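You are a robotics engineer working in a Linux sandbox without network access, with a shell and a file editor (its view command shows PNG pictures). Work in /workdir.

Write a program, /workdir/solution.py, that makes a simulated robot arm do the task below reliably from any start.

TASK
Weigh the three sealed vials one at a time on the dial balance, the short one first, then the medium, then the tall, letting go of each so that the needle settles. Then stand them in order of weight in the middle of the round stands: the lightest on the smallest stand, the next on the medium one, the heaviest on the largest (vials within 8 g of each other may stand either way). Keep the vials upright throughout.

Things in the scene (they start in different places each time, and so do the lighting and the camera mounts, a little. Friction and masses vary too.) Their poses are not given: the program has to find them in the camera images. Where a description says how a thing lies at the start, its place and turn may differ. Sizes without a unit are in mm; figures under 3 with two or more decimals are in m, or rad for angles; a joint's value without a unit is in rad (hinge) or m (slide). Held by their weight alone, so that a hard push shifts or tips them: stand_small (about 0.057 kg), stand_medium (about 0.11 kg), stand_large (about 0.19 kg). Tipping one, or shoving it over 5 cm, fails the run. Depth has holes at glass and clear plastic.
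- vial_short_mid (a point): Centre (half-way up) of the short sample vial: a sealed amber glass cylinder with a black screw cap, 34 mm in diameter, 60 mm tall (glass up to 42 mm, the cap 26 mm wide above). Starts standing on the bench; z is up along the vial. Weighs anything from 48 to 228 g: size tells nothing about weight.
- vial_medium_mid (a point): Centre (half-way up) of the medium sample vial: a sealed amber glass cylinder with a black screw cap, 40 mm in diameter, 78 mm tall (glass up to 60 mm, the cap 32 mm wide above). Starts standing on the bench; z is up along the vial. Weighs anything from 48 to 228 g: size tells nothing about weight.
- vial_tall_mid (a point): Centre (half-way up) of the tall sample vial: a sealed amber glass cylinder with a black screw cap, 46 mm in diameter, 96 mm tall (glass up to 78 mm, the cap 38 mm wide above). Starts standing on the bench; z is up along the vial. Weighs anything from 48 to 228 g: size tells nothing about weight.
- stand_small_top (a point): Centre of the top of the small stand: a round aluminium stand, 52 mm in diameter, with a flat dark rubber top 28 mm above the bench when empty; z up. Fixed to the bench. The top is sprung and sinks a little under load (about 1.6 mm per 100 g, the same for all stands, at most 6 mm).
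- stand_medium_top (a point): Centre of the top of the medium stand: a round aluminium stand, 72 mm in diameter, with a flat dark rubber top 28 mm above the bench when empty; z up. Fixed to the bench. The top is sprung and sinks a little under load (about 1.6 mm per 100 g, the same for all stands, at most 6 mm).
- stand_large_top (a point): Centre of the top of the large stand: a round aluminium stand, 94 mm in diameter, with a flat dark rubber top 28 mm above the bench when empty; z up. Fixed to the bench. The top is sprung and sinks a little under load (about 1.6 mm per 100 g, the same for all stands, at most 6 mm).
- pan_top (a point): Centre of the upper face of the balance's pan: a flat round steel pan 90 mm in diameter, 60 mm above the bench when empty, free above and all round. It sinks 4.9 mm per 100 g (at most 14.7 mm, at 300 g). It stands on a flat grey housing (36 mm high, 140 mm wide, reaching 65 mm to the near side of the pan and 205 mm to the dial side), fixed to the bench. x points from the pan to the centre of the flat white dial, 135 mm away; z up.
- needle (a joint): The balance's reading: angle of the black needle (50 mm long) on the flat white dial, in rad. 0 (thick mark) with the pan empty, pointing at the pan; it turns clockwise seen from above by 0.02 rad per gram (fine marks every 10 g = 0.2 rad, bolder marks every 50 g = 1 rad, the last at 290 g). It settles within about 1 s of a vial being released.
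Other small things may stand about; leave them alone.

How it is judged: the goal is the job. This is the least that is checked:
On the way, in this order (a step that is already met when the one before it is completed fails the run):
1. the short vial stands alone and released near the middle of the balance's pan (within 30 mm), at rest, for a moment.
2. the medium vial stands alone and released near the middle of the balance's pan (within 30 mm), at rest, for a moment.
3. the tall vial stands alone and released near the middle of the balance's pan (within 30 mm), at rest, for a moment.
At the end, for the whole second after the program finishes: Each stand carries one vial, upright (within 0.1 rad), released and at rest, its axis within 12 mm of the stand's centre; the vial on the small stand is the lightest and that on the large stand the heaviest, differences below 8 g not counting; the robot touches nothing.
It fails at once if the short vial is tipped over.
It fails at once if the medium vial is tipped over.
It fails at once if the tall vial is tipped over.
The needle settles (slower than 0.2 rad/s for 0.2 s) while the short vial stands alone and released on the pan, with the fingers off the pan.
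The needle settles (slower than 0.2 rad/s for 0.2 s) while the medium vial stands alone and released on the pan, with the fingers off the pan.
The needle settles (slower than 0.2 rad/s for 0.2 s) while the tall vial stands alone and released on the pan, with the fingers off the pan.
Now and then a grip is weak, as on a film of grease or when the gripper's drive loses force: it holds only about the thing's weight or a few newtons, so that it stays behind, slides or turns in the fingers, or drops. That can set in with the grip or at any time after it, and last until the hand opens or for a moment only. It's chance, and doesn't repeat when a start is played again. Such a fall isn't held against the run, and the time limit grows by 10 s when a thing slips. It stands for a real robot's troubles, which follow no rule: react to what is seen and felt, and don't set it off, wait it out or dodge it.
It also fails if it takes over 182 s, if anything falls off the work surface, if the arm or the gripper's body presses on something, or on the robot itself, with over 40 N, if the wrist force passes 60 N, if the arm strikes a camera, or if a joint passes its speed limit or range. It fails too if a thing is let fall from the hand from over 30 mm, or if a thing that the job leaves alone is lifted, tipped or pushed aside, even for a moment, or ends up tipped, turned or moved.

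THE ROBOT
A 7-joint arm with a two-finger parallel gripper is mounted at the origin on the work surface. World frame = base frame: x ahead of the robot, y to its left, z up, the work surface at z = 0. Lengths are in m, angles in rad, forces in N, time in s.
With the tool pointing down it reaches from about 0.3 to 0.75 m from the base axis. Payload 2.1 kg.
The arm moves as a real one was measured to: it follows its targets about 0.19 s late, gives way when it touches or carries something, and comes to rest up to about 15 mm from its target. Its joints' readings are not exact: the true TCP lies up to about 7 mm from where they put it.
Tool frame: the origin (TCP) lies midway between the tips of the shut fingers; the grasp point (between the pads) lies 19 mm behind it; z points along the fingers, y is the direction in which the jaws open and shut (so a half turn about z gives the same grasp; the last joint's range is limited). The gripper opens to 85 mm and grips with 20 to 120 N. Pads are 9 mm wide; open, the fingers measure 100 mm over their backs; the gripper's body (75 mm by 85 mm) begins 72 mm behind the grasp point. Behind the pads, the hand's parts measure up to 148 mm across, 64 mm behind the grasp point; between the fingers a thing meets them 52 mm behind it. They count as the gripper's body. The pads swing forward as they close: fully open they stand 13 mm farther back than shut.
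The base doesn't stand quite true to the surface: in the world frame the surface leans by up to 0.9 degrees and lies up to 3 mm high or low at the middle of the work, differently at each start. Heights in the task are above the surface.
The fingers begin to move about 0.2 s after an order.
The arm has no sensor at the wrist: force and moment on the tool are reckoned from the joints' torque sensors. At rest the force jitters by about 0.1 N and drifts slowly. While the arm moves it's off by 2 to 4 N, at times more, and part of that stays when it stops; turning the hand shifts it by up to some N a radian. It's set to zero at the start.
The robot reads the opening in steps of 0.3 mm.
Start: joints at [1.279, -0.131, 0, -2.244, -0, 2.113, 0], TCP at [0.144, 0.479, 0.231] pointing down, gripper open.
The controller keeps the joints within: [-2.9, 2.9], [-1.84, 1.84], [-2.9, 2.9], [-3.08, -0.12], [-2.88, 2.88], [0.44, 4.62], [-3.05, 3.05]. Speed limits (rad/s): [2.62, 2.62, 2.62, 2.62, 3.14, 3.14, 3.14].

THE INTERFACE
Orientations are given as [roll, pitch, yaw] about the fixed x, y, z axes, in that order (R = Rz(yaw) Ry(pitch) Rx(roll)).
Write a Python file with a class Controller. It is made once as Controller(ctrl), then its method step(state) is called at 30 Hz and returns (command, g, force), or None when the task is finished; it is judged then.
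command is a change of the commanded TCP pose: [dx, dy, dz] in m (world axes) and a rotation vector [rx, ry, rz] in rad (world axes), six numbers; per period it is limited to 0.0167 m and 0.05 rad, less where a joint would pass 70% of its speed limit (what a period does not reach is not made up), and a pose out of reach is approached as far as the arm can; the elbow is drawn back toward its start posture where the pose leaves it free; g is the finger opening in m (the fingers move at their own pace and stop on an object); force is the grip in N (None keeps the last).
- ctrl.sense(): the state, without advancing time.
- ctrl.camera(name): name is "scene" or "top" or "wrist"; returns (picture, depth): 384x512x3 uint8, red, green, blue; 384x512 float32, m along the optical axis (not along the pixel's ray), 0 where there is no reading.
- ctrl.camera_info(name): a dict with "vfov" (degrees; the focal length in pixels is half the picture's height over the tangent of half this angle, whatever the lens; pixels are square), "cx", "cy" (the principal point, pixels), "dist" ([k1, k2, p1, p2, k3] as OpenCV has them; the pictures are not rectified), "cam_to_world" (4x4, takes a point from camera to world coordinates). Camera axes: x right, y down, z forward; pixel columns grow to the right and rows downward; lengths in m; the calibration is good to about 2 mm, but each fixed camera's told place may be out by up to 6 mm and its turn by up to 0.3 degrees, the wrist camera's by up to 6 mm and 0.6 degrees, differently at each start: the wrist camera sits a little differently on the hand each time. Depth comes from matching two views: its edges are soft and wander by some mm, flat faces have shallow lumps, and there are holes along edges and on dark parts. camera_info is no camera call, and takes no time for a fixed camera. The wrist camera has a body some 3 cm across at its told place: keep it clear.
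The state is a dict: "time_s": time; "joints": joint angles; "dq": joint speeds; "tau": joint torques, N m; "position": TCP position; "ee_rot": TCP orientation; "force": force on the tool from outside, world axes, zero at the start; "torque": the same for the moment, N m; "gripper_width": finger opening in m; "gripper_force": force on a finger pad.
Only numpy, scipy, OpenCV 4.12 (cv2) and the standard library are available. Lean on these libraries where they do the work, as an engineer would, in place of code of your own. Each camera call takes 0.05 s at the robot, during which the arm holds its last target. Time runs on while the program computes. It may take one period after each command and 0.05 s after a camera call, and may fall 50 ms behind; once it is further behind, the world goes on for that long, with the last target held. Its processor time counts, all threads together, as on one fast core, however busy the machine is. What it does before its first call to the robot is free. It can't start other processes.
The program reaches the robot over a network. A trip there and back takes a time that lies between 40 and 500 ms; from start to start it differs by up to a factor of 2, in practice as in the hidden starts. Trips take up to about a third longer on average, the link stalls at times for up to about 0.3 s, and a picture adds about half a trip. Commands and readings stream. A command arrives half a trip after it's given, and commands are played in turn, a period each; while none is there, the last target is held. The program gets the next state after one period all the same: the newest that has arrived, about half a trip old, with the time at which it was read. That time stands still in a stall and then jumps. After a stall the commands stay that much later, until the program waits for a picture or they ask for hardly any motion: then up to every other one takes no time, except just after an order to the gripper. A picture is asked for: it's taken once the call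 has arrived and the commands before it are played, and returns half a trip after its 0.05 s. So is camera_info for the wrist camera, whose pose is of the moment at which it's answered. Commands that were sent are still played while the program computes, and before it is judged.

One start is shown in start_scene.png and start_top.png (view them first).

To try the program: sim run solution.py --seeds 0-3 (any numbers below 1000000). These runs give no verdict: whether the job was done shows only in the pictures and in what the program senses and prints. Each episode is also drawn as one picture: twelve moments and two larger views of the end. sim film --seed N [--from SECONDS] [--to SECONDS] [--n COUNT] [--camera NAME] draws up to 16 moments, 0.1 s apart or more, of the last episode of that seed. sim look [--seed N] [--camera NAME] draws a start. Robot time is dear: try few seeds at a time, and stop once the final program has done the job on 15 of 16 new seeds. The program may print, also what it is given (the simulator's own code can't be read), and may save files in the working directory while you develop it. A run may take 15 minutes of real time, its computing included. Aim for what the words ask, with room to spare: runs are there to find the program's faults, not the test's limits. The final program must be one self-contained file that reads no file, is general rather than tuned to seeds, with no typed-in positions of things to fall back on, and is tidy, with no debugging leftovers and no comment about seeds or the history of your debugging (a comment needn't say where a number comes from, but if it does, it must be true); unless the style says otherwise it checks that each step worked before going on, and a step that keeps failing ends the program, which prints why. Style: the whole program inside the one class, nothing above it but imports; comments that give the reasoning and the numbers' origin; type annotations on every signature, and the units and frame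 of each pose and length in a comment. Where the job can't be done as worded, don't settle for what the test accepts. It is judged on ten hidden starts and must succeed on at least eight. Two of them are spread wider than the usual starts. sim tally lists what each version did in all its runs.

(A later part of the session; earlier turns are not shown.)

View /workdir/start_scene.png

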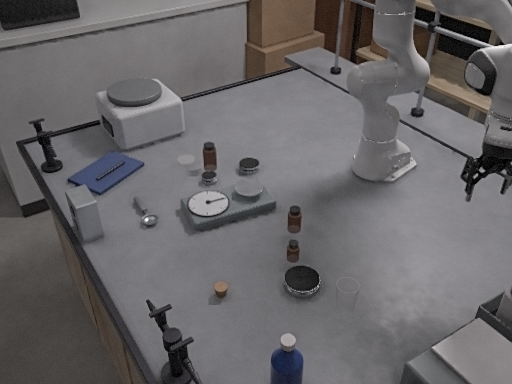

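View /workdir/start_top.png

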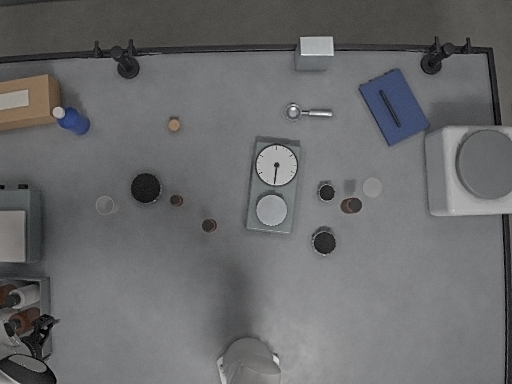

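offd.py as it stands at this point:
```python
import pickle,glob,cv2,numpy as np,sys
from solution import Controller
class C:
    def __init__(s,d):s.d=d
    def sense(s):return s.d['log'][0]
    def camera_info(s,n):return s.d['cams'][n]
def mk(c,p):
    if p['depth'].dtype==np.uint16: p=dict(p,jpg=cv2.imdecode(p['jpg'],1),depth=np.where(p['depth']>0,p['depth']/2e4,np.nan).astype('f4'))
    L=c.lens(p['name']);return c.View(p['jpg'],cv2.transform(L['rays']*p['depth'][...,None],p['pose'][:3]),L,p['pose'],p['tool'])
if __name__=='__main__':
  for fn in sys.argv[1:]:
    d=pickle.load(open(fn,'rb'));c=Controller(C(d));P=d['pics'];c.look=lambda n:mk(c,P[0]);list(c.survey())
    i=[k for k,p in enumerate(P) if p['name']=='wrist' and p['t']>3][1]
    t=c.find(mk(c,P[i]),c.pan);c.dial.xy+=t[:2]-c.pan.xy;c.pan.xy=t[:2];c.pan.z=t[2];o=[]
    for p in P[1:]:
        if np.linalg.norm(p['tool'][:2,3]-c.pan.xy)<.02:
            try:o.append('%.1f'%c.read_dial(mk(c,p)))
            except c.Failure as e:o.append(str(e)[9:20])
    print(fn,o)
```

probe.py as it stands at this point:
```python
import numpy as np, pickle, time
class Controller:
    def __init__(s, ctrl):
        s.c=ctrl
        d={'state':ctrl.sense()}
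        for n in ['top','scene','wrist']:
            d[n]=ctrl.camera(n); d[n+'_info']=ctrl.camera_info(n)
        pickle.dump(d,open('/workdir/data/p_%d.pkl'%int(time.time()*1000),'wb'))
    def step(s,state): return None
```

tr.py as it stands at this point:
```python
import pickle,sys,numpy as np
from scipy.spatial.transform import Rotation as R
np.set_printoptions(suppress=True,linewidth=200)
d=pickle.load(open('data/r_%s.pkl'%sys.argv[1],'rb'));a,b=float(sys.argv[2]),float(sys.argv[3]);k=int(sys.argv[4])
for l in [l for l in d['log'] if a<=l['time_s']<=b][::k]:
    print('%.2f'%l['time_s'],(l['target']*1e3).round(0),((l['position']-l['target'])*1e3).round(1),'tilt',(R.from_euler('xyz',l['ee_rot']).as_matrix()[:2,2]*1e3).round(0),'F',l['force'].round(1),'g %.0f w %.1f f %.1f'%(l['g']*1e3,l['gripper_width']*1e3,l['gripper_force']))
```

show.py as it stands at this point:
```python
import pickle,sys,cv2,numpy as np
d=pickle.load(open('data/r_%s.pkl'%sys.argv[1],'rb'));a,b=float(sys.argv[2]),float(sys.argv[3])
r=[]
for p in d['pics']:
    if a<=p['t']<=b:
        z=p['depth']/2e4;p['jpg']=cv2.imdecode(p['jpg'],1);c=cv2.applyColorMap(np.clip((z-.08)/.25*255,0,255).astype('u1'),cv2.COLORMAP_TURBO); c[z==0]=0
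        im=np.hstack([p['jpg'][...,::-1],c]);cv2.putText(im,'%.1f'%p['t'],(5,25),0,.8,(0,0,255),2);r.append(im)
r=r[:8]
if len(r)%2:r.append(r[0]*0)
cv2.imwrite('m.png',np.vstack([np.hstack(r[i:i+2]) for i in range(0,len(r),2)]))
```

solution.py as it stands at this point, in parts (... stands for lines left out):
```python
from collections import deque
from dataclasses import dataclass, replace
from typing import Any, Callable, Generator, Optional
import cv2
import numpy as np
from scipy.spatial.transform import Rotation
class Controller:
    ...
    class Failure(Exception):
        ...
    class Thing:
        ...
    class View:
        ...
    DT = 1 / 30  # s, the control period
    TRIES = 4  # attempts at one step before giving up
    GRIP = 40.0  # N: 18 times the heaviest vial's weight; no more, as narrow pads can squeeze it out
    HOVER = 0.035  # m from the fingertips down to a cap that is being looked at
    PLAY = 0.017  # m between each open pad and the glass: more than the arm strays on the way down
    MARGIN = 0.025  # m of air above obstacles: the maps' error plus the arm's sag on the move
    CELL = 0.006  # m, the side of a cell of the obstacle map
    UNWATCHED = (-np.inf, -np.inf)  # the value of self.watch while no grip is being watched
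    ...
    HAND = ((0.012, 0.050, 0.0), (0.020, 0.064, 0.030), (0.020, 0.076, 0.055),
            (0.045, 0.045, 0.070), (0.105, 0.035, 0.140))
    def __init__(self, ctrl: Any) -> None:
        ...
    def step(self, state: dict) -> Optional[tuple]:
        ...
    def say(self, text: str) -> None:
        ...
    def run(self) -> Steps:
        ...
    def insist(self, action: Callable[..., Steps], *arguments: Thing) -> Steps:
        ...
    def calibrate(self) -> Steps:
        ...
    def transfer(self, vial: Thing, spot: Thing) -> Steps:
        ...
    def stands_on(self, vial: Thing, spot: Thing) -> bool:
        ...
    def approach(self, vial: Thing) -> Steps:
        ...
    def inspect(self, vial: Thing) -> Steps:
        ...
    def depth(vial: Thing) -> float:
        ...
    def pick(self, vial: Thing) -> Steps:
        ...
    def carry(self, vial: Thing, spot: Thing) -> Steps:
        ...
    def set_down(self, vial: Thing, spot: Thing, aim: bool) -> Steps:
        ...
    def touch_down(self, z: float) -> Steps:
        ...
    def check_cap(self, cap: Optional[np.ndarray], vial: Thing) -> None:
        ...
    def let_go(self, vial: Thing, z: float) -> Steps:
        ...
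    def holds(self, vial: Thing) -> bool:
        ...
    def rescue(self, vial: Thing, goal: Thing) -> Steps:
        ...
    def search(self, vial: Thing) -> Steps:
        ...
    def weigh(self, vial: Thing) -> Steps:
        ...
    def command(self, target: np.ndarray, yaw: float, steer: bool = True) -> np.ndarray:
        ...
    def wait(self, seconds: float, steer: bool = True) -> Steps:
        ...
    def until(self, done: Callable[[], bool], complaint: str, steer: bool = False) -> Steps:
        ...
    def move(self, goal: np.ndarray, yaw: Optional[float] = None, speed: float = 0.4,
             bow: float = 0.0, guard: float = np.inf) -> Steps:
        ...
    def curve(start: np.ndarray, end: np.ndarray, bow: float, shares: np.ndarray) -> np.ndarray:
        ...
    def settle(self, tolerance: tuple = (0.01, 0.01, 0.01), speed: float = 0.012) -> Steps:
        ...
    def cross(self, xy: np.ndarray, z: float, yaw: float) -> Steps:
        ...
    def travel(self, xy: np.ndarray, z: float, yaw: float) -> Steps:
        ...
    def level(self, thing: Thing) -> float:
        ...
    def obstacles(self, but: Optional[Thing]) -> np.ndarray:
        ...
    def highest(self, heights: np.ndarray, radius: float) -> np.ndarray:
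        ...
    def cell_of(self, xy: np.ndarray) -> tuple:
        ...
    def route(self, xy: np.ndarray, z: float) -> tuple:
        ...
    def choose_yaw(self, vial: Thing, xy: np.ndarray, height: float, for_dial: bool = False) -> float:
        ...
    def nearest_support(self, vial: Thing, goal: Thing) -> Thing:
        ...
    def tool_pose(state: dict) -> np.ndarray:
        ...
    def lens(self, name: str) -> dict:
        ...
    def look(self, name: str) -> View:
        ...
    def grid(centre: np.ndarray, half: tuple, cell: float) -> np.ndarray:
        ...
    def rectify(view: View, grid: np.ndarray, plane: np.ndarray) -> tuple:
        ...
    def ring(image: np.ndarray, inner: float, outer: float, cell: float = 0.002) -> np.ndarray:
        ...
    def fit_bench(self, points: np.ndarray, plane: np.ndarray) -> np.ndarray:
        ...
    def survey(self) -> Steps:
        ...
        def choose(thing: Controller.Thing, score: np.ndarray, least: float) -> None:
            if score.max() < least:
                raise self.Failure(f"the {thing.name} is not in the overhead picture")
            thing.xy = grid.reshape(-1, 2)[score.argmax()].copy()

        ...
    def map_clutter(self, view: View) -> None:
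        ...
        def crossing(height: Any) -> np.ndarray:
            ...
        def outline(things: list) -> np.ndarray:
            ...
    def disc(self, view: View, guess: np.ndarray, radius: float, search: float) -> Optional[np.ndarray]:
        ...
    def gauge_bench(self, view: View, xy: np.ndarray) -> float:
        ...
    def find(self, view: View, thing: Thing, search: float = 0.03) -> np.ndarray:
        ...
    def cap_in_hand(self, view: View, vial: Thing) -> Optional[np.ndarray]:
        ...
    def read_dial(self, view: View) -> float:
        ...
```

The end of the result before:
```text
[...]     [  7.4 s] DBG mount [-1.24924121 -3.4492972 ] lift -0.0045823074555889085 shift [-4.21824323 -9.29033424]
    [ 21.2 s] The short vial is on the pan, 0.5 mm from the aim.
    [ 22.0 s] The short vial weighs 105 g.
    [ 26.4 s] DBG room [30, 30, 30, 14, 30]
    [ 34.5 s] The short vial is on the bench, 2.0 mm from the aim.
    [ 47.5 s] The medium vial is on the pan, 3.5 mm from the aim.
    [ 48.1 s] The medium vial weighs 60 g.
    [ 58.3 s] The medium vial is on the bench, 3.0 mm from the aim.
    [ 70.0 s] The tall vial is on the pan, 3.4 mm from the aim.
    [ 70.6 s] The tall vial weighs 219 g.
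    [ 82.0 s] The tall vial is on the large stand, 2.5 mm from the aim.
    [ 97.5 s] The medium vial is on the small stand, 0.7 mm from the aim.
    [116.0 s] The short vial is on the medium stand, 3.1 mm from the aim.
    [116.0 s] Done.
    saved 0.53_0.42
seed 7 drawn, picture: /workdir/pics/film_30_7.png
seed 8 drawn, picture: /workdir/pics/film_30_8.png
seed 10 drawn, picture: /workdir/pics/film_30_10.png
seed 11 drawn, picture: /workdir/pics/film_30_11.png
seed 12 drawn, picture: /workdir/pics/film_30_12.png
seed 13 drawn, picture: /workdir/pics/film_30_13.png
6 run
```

```bash
cd /workdir; cat > e.py <<'E'
from offd import *
import itertools
for fn in sys.argv[1:]:
    d=pickle.load(open(fn,'rb'));L=d['log'];o=[]
    for k,g in itertools.groupby(L,lambda l:(l['held'],l['g']==0)):
        g=list(g)
        if k[0] and k[1]:
            f=np.array([l['gripper_force'] for l in g]);i=np.argmax(f>20)+4;w=np.array([l['gripper_width'] for l in g])*1e3
            if len(f)>i:o.append('%.1f/%.1f'%(f[i:].min(),w[i]))
    T=np.array([l['target'] for l in L]);P=np.array([l['position'] for l in L]);dev=[];dz=[]
    for i in range(40,len(L)):
        seg=T[i-35:i+1];seg=np.concatenate([np.linspace(a,b,4) for a,b in zip(seg[:-1],seg[1:])]);e=P[i]-seg[np.linalg.norm(seg-P[i],axis=1).argmin()];dev.append(np.hypot(*e[:2]));dz.append(e[2] if L[i]['held'] else 0)
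    print(fn,' '.join(o),'dev %.1f dz %.1f'%(max(dev)*1e3,min(dz)*1e3),'q7 %.2f'%max(abs(l['joints'][6]) for l in L))
E
python3 e.py $(grep saved o.txt | awk '{print "data/r_"$2".pkl"}'); grep -E "rescue" -A2 o.txt | grep -vE "^--"; grep -h "DBG held" o.txt | awk '{print $(NF-4),$(NF-3),$(NF-2),$(NF-1),$NF}' | head -60 | paste - - - -; mkdir -p old; mv data/p_* old/; sim run probe.py --seeds 100-129 | grep -c ran
```

```text
data/r_0.44_-0.07.pkl 40.3/32.2 43.4/31.8 41.6/38.5 41.5/38.2 41.7/44.6 42.0/44.2 41.3/38.5 4.9/32.2 42.8/31.5 dev 16.0 dz -10.8 q7 1.86
data/r_0.52_-0.27.pkl 40.9/32.2 43.8/31.8 14.3/38.5 41.1/38.5 11.9/38.5 42.5/38.5 42.0/44.6 43.3/44.6 41.1/38.5 40.9/32.2 dev 13.1 dz -8.2 q7 2.46
data/r_0.46_-0.22.pkl 29.6/32.2 41.9/32.2 40.8/38.5 42.9/38.5 41.8/44.6 2.9/44.6 43.8/44.6 21.8/38.5 41.2/38.5 39.8/32.5 dev 16.0 dz -11.0 q7 2.51
data/r_0.54_-0.17.pkl 39.7/32.5 42.0/32.2 40.8/38.5 42.8/38.5 42.0/44.6 43.8/44.6 41.1/38.5 40.5/32.5 dev 16.3 dz -8.9 q7 2.41
data/r_0.51_-0.20.pkl 41.4/32.2 43.6/31.8 6.1/38.5 42.4/38.5 42.3/44.6 43.2/44.6 41.3/38.5 41.4/32.2 dev 14.3 dz -8.9 q7 2.42
data/r_0.53_0.42.pkl 42.1/32.2 42.2/32.2 40.7/38.5 42.4/38.5 42.7/44.6 43.3/44.6 40.9/38.5 41.3/32.2 dev 17.9 dz -8.3 q7 2.32
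    [108.2 s] DBG rescue to small stand [ 0.41519015 -0.30216614] from [ 0.43651703 -0.26270539  0.08088949]
    [109.2 s] DBG gap 21.0 cap [ -1.5   0.  -41.6]
    [110.9 s] DBG release [ 1.  -0.8 -2.4]
    [ 36.0 s] DBG rescue to place it came from [0.40035235 0.13630161] from [0.40035235 0.13630161 0.02883675]
    [ 36.0 s] DBG gap 0.3 cap [ -0.8   0.  -54.9]
    [ 36.0 s] DBG release [1.  0.6 0.3]
    [ 51.8 s] DBG rescue to place it came from [0.50446174 0.01569415] from [0.50446174 0.01569415 0.0775514 ]
    [ 51.9 s] DBG gap -0.3 cap [ -2.8   0.  -52.9]
    [ 51.9 s] DBG release [ 2.3 -0.1 -0.3]
    [ 70.7 s] DBG rescue to place it came from [ 0.61271805 -0.02341041] from [ 0.61271805 -0.02341041  0.09880202]
    [ 70.8 s] DBG gap -0.3 cap [ -1.9  -0.  -53.8]
    [ 70.8 s] DBG release [ 1.7 -0.1 -0.3]
    [ 88.0 s] DBG rescue to place it came from [ 0.54570296 -0.22637686] from [ 0.54570296 -0.22637686  0.02289573]
    [ 88.0 s] DBG gap -1.1 cap [  5.5  -0.  -52.7]
    [ 88.0 s] DBG release [ 4.   0.3 -1.1]
    [ 40.1 s] DBG rescue to pan [0.47489133 0.06754985] from [0.47473102 0.06718278 0.09577614]
    [ 40.5 s] DBG gap 6.8 cap [ -0.3  -0.  -50.7]
    [ 41.6 s] DBG release [ 0.2  0.1 -2. ]
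[ -1. 0. -43.5] -40.3	[ -1.9 0. -40.1] -41.0	-0.6 0. -51. ] -52.0	[ 1.8 0. -52.4] -51.0
[ -2.9 0. -57.5] -57.4	[ 2.6 0. -53.7] -54.3	[ 1.3 0. -54.1] -54.2	[ -1.1 0. -44.3] -44.2
[ 2. -0. -39.3] -41.3	[ -3.2 0. -41.6] -41.9	[ -1.9 0. -39.6] -40.5	[ -1.1 0. -52.2] -53.0
-3.1 0. -53. ] -53.5	[ -0.3 0. -56.5] -56.4	-3.3 0. -53. ] -53.8	-1.5 0. -52. ] -53.4
[ -1.6 0. -43.8] -44.3	[ 0.1 -0. -42.9] -40.3	[ -2.1 -0. -40.9] -41.9	[ -4. -0. -52.1] -54.4
[ -2.4 -0. -52.9] -53.7	[ 0. -0. -55.1] -55.1	[ -1.6 -0. -54.1] -55.0	[ -1.3 -0. -50.7] -51.4
[ -3.3 -0. -44.1] -44.7	-3.8 0. -46. ] -45.5	-1.2 0. -41. ] -41.5	[ -5.6 0. -56.1] -56.1
[ -1.3 0. -51.7] -52.6	-1.7 0. -52. ] -52.5	[ -1.3 0. -52.8] -53.7	[ -2.4 0. -52.2] -53.7
[ -2.1 0. -45.8] -45.6	[ -2.6 -0. -44.5] -45.0	[ -0.8 -0. -39.8] -40.7	[ -0.5 -0. -53.5] -54.0
[ -1.6 -0. -50.6] -51.2	[ -2.6 -0. -56.1] -56.5	[ -2. -0. -51.8] -52.4	[ -3. -0. -56.6] -56.5
[ -1.6 -0. -46.7] -47.2	[ 0.9 0. -43.4] -44.1	[ -1.4 0. -44.7] -40.0	[ -1.4 0. -52.5] -54.2
[ -2.2 0. -52.6] -53.1	[ -1.5 0. -53.9] -54.6	[ -2.7 0. -53.7] -54.2	[ -0.4 0. -52.9] -53.6
[ 0.1 0. -46.8] -45.8			
30
```

```bash
cd /workdir; python3 tr.py 0.46_-0.22 86.8 89.2 2; echo; python3 tr.py 0.52_-0.27 35.7 37 2; python3 show.py 0.46_-0.22 85 93; cat > s.py <<'E'
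import pickle,glob,re,cv2,numpy as np
src=open('solution.py').read().replace("            if score.max() < least:","            t=score.copy();i,j=np.unravel_index(t.argmax(),t.shape);t[max(i-20,0):i+20,max(j-20,0):j+20]=-9;LOG.append('%.2f/%.2f'%(score.max(),t.max()))\n            if score.max() < least:")
LOG=[];exec(src)
class C:
    def __init__(s,d):s.d=d
    def sense(s):return s.d['state']
    def camera(s,n):return s.d[n]
    def camera_info(s,n):return s.d[n+'_info']
for fn in sorted(glob.glob('data/p_*')):
    c=Controller(C(pickle.load(open(fn,'rb'))));LOG.clear();list(c.survey());r=[np.linalg.norm(t.xy) for t in c.vials+c.stands];a=c.dial.xy-c.pan.xy
    print(' '.join(LOG),'r %.2f %.2f head %.2f'%(min(r),max(r),np.arctan2(a[1],a[0])-np.arctan2(c.pan.xy[1],c.pan.xy[0])))
E
python3 s.py
```

View /workdir/m.png

```text
86.82 [ 546. -226.   21.] [ 1.5 -1.4 15.8] tilt [-7. -1.] F [ 2.6 -0.7  0.7] g 74 w 74.0 f 0.0
86.88 [ 546. -226.   21.] [ 1.4 -1.3 10. ] tilt [-7. -1.] F [ 2.1 -1.1  1. ] g 74 w 74.0 f 0.0
86.95 [ 546. -226.   21.] [ 1.3 -1.2  5.5] tilt [-8. -0.] F [ 1.5 -0.8  1.1] g 74 w 74.0 f 0.0
87.02 [ 546. -226.   21.] [ 1.3 -1.1  2.5] tilt [-7.  0.] F [ 1.7 -1.4  1.1] g 74 w 74.0 f 0.0
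87.08 [ 546. -226.   21.] [ 1.4 -0.9  1. ] tilt [-7.  1.] F [ 2.  -1.7  1.5] g 74 w 74.0 f 0.0
87.15 [ 546. -226.   21.] [ 1.7 -0.8  0.8] tilt [-6.  2.] F [ 2.  -1.8  1.8] g 0 w 74.0 f 0.0
87.22 [ 546. -226.   21.] [ 2.1 -0.7  0.8] tilt [-4.  2.] F [ 2.2 -1.9  1.7] g 0 w 74.0 f 0.0
87.28 [ 546. -226.   21.] [ 2.4 -0.7  0.8] tilt [-3.  3.] F [ 1.9 -1.9  1.8] g 0 w 74.0 f 0.0
87.35 [ 546. -226.   21.] [ 2.6 -0.5  0.8] tilt [-2.  3.] F [ 2.1 -2.   1.7] g 0 w 74.0 f 0.0
87.42 [ 546. -226.   21.] [ 2.7 -0.4  0.8] tilt [-2.  4.] F [ 2.1 -1.9  1.7] g 0 w 73.4 f 0.0
87.48 [ 546. -226.   21.] [ 2.8 -0.3  0.8] tilt [-1.  5.] F [ 2.2 -2.1  1.9] g 0 w 64.3 f 0.0
87.55 [ 546. -226.   21.] [ 2.9 -0.1  0.7] tilt [-1.  6.] F [ 2.1 -2.1  1.9] g 0 w 54.3 f 0.0
87.62 [ 546. -226.   21.] [3.  0.1 0.7] tilt [-0.  7.] F [ 3.  -2.6  1.6] g 0 w 44.2 f 0.0
87.68 [ 546. -226.   21.] [3.7 0.  1.3] tilt [2. 7.] F [ 2.4 -3.   0.7] g 0 w 38.5 f 40.7
87.75 [ 546. -226.   21.] [3.6 0.2 1.1] tilt [2. 8.] F [ 2.1 -2.7 -0.6] g 0 w 38.5 f 40.7
87.82 [ 546. -226.   23.] [ 3.6  0.3 -0.4] tilt [2. 9.] F [ 1.9 -2.7  1.6] g 0 w 38.5 f 40.9
87.88 [ 546. -226.   23.] [ 4.   0.3 -0.3] tilt [3. 8.] F [ 2.  -2.5  2. ] g 0 w 37.2 f 40.7
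87.95 [ 546. -226.   23.] [ 4.   0.3 -0.3] tilt [4. 9.] F [ 1.8 -2.3  3.5] g 0 w 37.2 f 41.1
88.02 [ 546. -226.   23.] [ 4.   0.3 -0.3] tilt [ 4. 10.] F [ 1.8 -2.3  3.4] g 0 w 37.2 f 41.1
88.22 [ 546. -226.   23.] [ 4.   0.2 -0.3] tilt [ 5. 11.] F [ 1.8 -2.1  3.6] g 74 w 37.2 f 41.1
88.29 [ 546. -226.   23.] [ 4.1  0.2 -0.3] tilt [ 5. 11.] F [ 1.8 -2.1  3.5] g 74 w 37.2 f 41.1
88.36 [ 546. -226.   23.] [ 4.1  0.2 -0.3] tilt [ 5. 12.] F [ 1.8 -2.2  3.5] g 74 w 37.2 f 41.1
88.42 [ 546. -226.   23.] [ 4.1  0.2 -0.3] tilt [ 5. 12.] F [ 1.9 -2.1  3.6] g 74 w 37.2 f 41.1
88.49 [ 546. -226.   23.] [ 3.9  0.3 -0.4] tilt [ 5. 12.] F [ 2.  -2.5  1. ] g 74 w 41.9 f 0.0
88.56 [ 546. -226.   23.] [ 3.8  0.5 -0.5] tilt [ 5. 13.] F [ 1.9 -2.4  1.3] g 74 w 51.9 f 0.0
88.62 [ 546. -226.   23.] [ 3.8  0.6 -0.5] tilt [ 5. 13.] F [ 1.8 -2.4  1.4] g 74 w 61.6 f 0.0
88.69 [ 546. -226.   25.] [ 3.8  0.7 -2.5] tilt [ 5. 13.] F [ 2.  -2.5  1.4] g 74 w 71.7 f 0.0
88.76 [ 546. -226.   31.] [ 3.8  0.6 -8.3] tilt [ 5. 13.] F [ 2.  -2.6  1.1] g 74 w 74.0 f 0.0
88.83 [ 546. -226.   40.] [  3.8   0.6 -17.3] tilt [ 5. 13.] F [ 2.1 -2.6  1.3] g 74 w 74.0 f 0.0
88.89 [ 546. -226.   51.] [  3.7   0.5 -28.7] tilt [ 5. 13.] F [ 2.2 -2.5  1. ] g 74 w 74.0 f 0.0
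88.96 [ 546. -226.   64.] [  3.8   0.1 -41.1] tilt [ 5. 12.] F [ 2.2 -2.5  0.3] g 74 w 74.0 f 0.0
89.03 [ 546. -226.   77.] [  4.8  -0.8 -51.8] tilt [8. 9.] F [ 1.7 -2.  -0.7] g 74 w 74.0 f 0.0
89.09 [ 546. -226.   89.] [  6.9  -1.9 -58.7] tilt [15.  5.] F [ 1.8 -1.5 -0.4] g 74 w 74.0 f 0.0
89.15 [ 546. -226.  100.] [  8.2  -2.6 -61.9] tilt [19.  3.] F [ 2.5 -0.7 -1.1] g 74 w 74.0 f 0.0

35.72 [400. 136.  24.] [1.  0.6 0.2] tilt [-3.  1.] F [ 6.3  6.9 -2. ] g 0 w 38.5 f 41.0
35.78 [400. 136.  27.] [ 1.   0.6 -2.7] tilt [-3.  0.] F [5.9 7.  2.1] g 0 w 38.5 f 41.4
35.85 [400. 136.  29.] [ 1.   0.6 -4.9] tilt [-3.  0.] F [6.  7.  0.2] g 0 w 39.2 f 17.8
35.92 [400. 136.  29.] [ 1.   0.6 -5. ] tilt [-3. -0.] F [ 6.4  7.2 -0.6] g 0 w 39.5 f 14.9
35.98 [400. 136.  29.] [ 1.   0.6 -5. ] tilt [-3. -0.] F [ 6.4  7.1 -0.1] g 0 w 39.5 f 14.3
36.05 [400. 136.  29.] [ 1.   0.6 -5. ] tilt [-3. -1.] F [6.4 7.1 0.1] g 74 w 39.5 f 14.2
36.33 [400. 136.  29.] [ 1.   0.6 -5. ] tilt [-3. -1.] F [6.3 7.2 0. ] g 74 w 39.5 f 14.2
36.40 [400. 136.  29.] [ 1.   0.6 -5. ] tilt [-3. -1.] F [6.3 7.2 0.1] g 74 w 39.5 f 14.2
36.47 [400. 136.  29.] [ 1.   0.6 -5. ] tilt [-3. -1.] F [ 6.2  7.2 -0. ] g 74 w 39.5 f 14.2
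36.53 [400. 136.  29.] [ 1.   0.6 -5. ] tilt [-3. -1.] F [6.2 7.3 0.1] g 74 w 39.5 f 14.2
36.60 [400. 136.  29.] [ 1.   0.6 -5. ] tilt [-3. -2.] F [6.3 7.1 0.2] g 74 w 41.9 f 0.0
36.67 [400. 136.  29.] [ 1.   0.5 -5. ] tilt [-3. -2.] F [6.4 6.9 0.4] g 74 w 51.6 f 0.0
36.73 [400. 136.  29.] [ 1.1  0.3 -4.9] tilt [-2. -2.] F [6.4 7.  0.6] g 74 w 61.6 f 0.0
36.80 [400. 136.  31.] [ 1.2  0.2 -6.9] tilt [-2. -2.] F [6.4 7.1 0.7] g 74 w 71.7 f 0.0
36.87 [400. 136.  37.] [  1.3   0.1 -12.9] tilt [-2. -2.] F [6.3 7.1 0.4] g 74 w 74.0 f 0.0
36.93 [400. 136.  46.] [  1.3   0.1 -22.2] tilt [-2. -2.] F [6.3 6.9 0.5] g 74 w 74.0 f 0.0
37.00 [400. 136.  58.] [  1.4   0.1 -33.9] tilt [-2. -2.] F [6.2 6.9 0.2] g 74 w 74.0 f 0.0
0.33/0.10 0.32/0.05 0.42/0.01 0.98/0.56 0.98/0.54 0.91/0.58 0.96/0.20 0.64/0.14 r 0.44 0.72 head -0.06
0.81/0.15 0.91/0.10 0.89/0.01 0.98/0.59 0.99/0.52 0.99/0.61 0.99/0.19 0.62/0.12 r 0.47 0.68 head 0.13
0.90/0.12 0.86/0.20 0.69/0.12 0.99/0.55 0.98/0.52 0.98/0.56 0.97/0.20 0.68/0.12 r 0.45 0.70 head -0.18
0.78/0.24 0.80/0.20 0.72/0.01 0.98/0.69 0.97/0.53 0.99/0.58 0.96/0.18 0.67/0.13 r 0.43 0.70 head 0.41
0.43/0.13 0.82/0.08 0.39/0.03 0.98/0.60 0.95/0.55 1.00/0.58 0.97/0.18 0.71/0.14 r 0.44 0.64 head 0.08
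0.64/0.13 0.32/0.08 0.72/0.01 0.98/0.67 0.88/0.60 0.98/0.57 0.95/0.17 0.61/0.10 r 0.47 0.68 head 0.13
0.67/0.30 0.66/0.06 0.40/0.00 0.99/0.70 0.96/0.60 1.00/0.57 0.94/0.16 0.72/0.14 r 0.45 0.71 head -0.26
0.38/0.18 0.70/0.14 0.73/0.02 0.97/0.57 0.99/0.55 0.96/0.58 0.98/0.21 0.68/0.11 r 0.45 0.65 head -0.00
0.69/0.22 0.68/0.17 0.49/0.01 0.98/0.57 0.99/0.55 0.96/0.57 0.98/0.17 0.68/0.13 r 0.43 0.64 head -0.01
0.82/0.22 0.74/0.18 0.78/0.02 0.98/0.60 0.93/0.63 0.96/0.61 0.96/0.20 0.67/0.11 r 0.43 0.66 head -0.09
0.54/0.23 0.77/0.17 0.56/0.07 1.00/0.54 0.99/0.58 0.96/0.59 0.98/0.19 0.82/0.14 r 0.49 0.65 head 0.15
0.76/0.20 0.84/0.18 0.76/0.02 0.98/0.62 0.98/0.55 1.00/0.59 0.98/0.21 0.73/0.12 r 0.43 0.69 head -0.26
0.39/0.09 0.82/0.12 0.85/0.02 0.99/0.53 0.99/0.53 0.99/0.63 0.98/0.18 0.75/0.15 r 0.44 0.54 head 0.08
0.68/0.20 0.81/0.07 0.88/0.01 0.98/0.62 0.97/0.59 0.98/0.58 0.98/0.17 0.67/0.13 r 0.48 0.66 head -0.22
0.42/0.06 0.42/0.11 0.55/0.01 0.98/0.52 1.00/0.51 0.99/0.62 0.95/0.20 0.64/0.11 r 0.44 0.65 head -0.00
0.66/0.07 0.42/0.11 0.78/0.01 0.97/0.58 0.99/0.52 0.99/0.61 0.96/0.23 0.62/0.11 r 0.44 0.70 head 0.34
0.74/0.23 0.76/0.08 0.80/0.01 0.98/0.61 0.96/0.54 0.97/0.61 0.98/0.22 0.67/0.13 r 0.43 0.63 head -0.24
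0.35/0.12 0.32/0.10 0.32/0.00 0.94/0.63 0.99/0.55 0.95/0.58 0.99/0.19 0.61/0.12 r 0.50 0.68 head 0.40
0.81/0.20 0.73/0.20 0.67/0.01 1.00/0.54 0.99/0.58 0.96/0.63 0.96/0.16 0.65/0.16 r 0.47 0.66 head -0.22
0.69/0.20 0.70/0.23 0.53/0.01 1.00/0.68 1.00/0.55 0.97/0.64 0.99/0.19 0.81/0.12 r 0.45 0.70 head -0.16
0.65/0.29 0.50/0.14 0.76/0.06 0.99/0.54 0.95/0.55 0.99/0.62 0.98/0.21 0.77/0.13 r 0.43 0.66 head 0.18
0.28/0.19 0.33/0.28 0.77/0.11 0.97/0.57 0.96/0.50 0.98/0.56 0.98/0.19 0.70/0.12 r 0.44 0.69 head 0.26
0.34/0.21 0.67/0.10 0.77/0.00 0.98/0.59 0.94/0.52 0.98/0.54 0.97/0.16 0.62/0.13 r 0.42 0.72 head -0.21
0.77/0.19 0.76/0.03 0.43/0.01 0.95/0.54 0.99/0.52 1.00/0.59 0.99/0.22 0.71/0.12 r 0.46 0.67 head -0.27
0.40/0.10 0.38/0.12 0.80/0.01 0.96/0.55 0.97/0.54 0.97/0.58 0.98/0.18 0.74/0.13 r 0.45 0.59 head 0.18
0.30/0.06 0.42/0.05 0.40/0.01 0.92/0.54 0.98/0.52 0.99/0.57 0.95/0.16 0.64/0.12 r 0.42 0.60 head -0.04
0.58/0.21 0.81/0.06 0.92/0.01 0.97/0.65 0.96/0.54 0.97/0.55 0.99/0.17 0.63/0.13 r 0.43 0.71 head 0.39
0.38/0.09 0.41/0.17 0.64/0.01 1.00/0.53 0.99/0.59 0.99/0.61 0.98/0.20 0.67/0.13 r 0.42 0.61 head 0.21
0.87/0.20 0.71/0.29 0.56/0.00 1.00/0.56 0.99/0.54 0.98/0.58 0.96/0.21 0.71/0.14 r 0.46 0.68 head -0.13
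0.82/0.23 0.55/0.12 0.66/0.00 0.99/0.59 0.98/0.55 1.00/0.59 0.97/0.18 0.71/0.17 r 0.43 0.67 head 0.34
```

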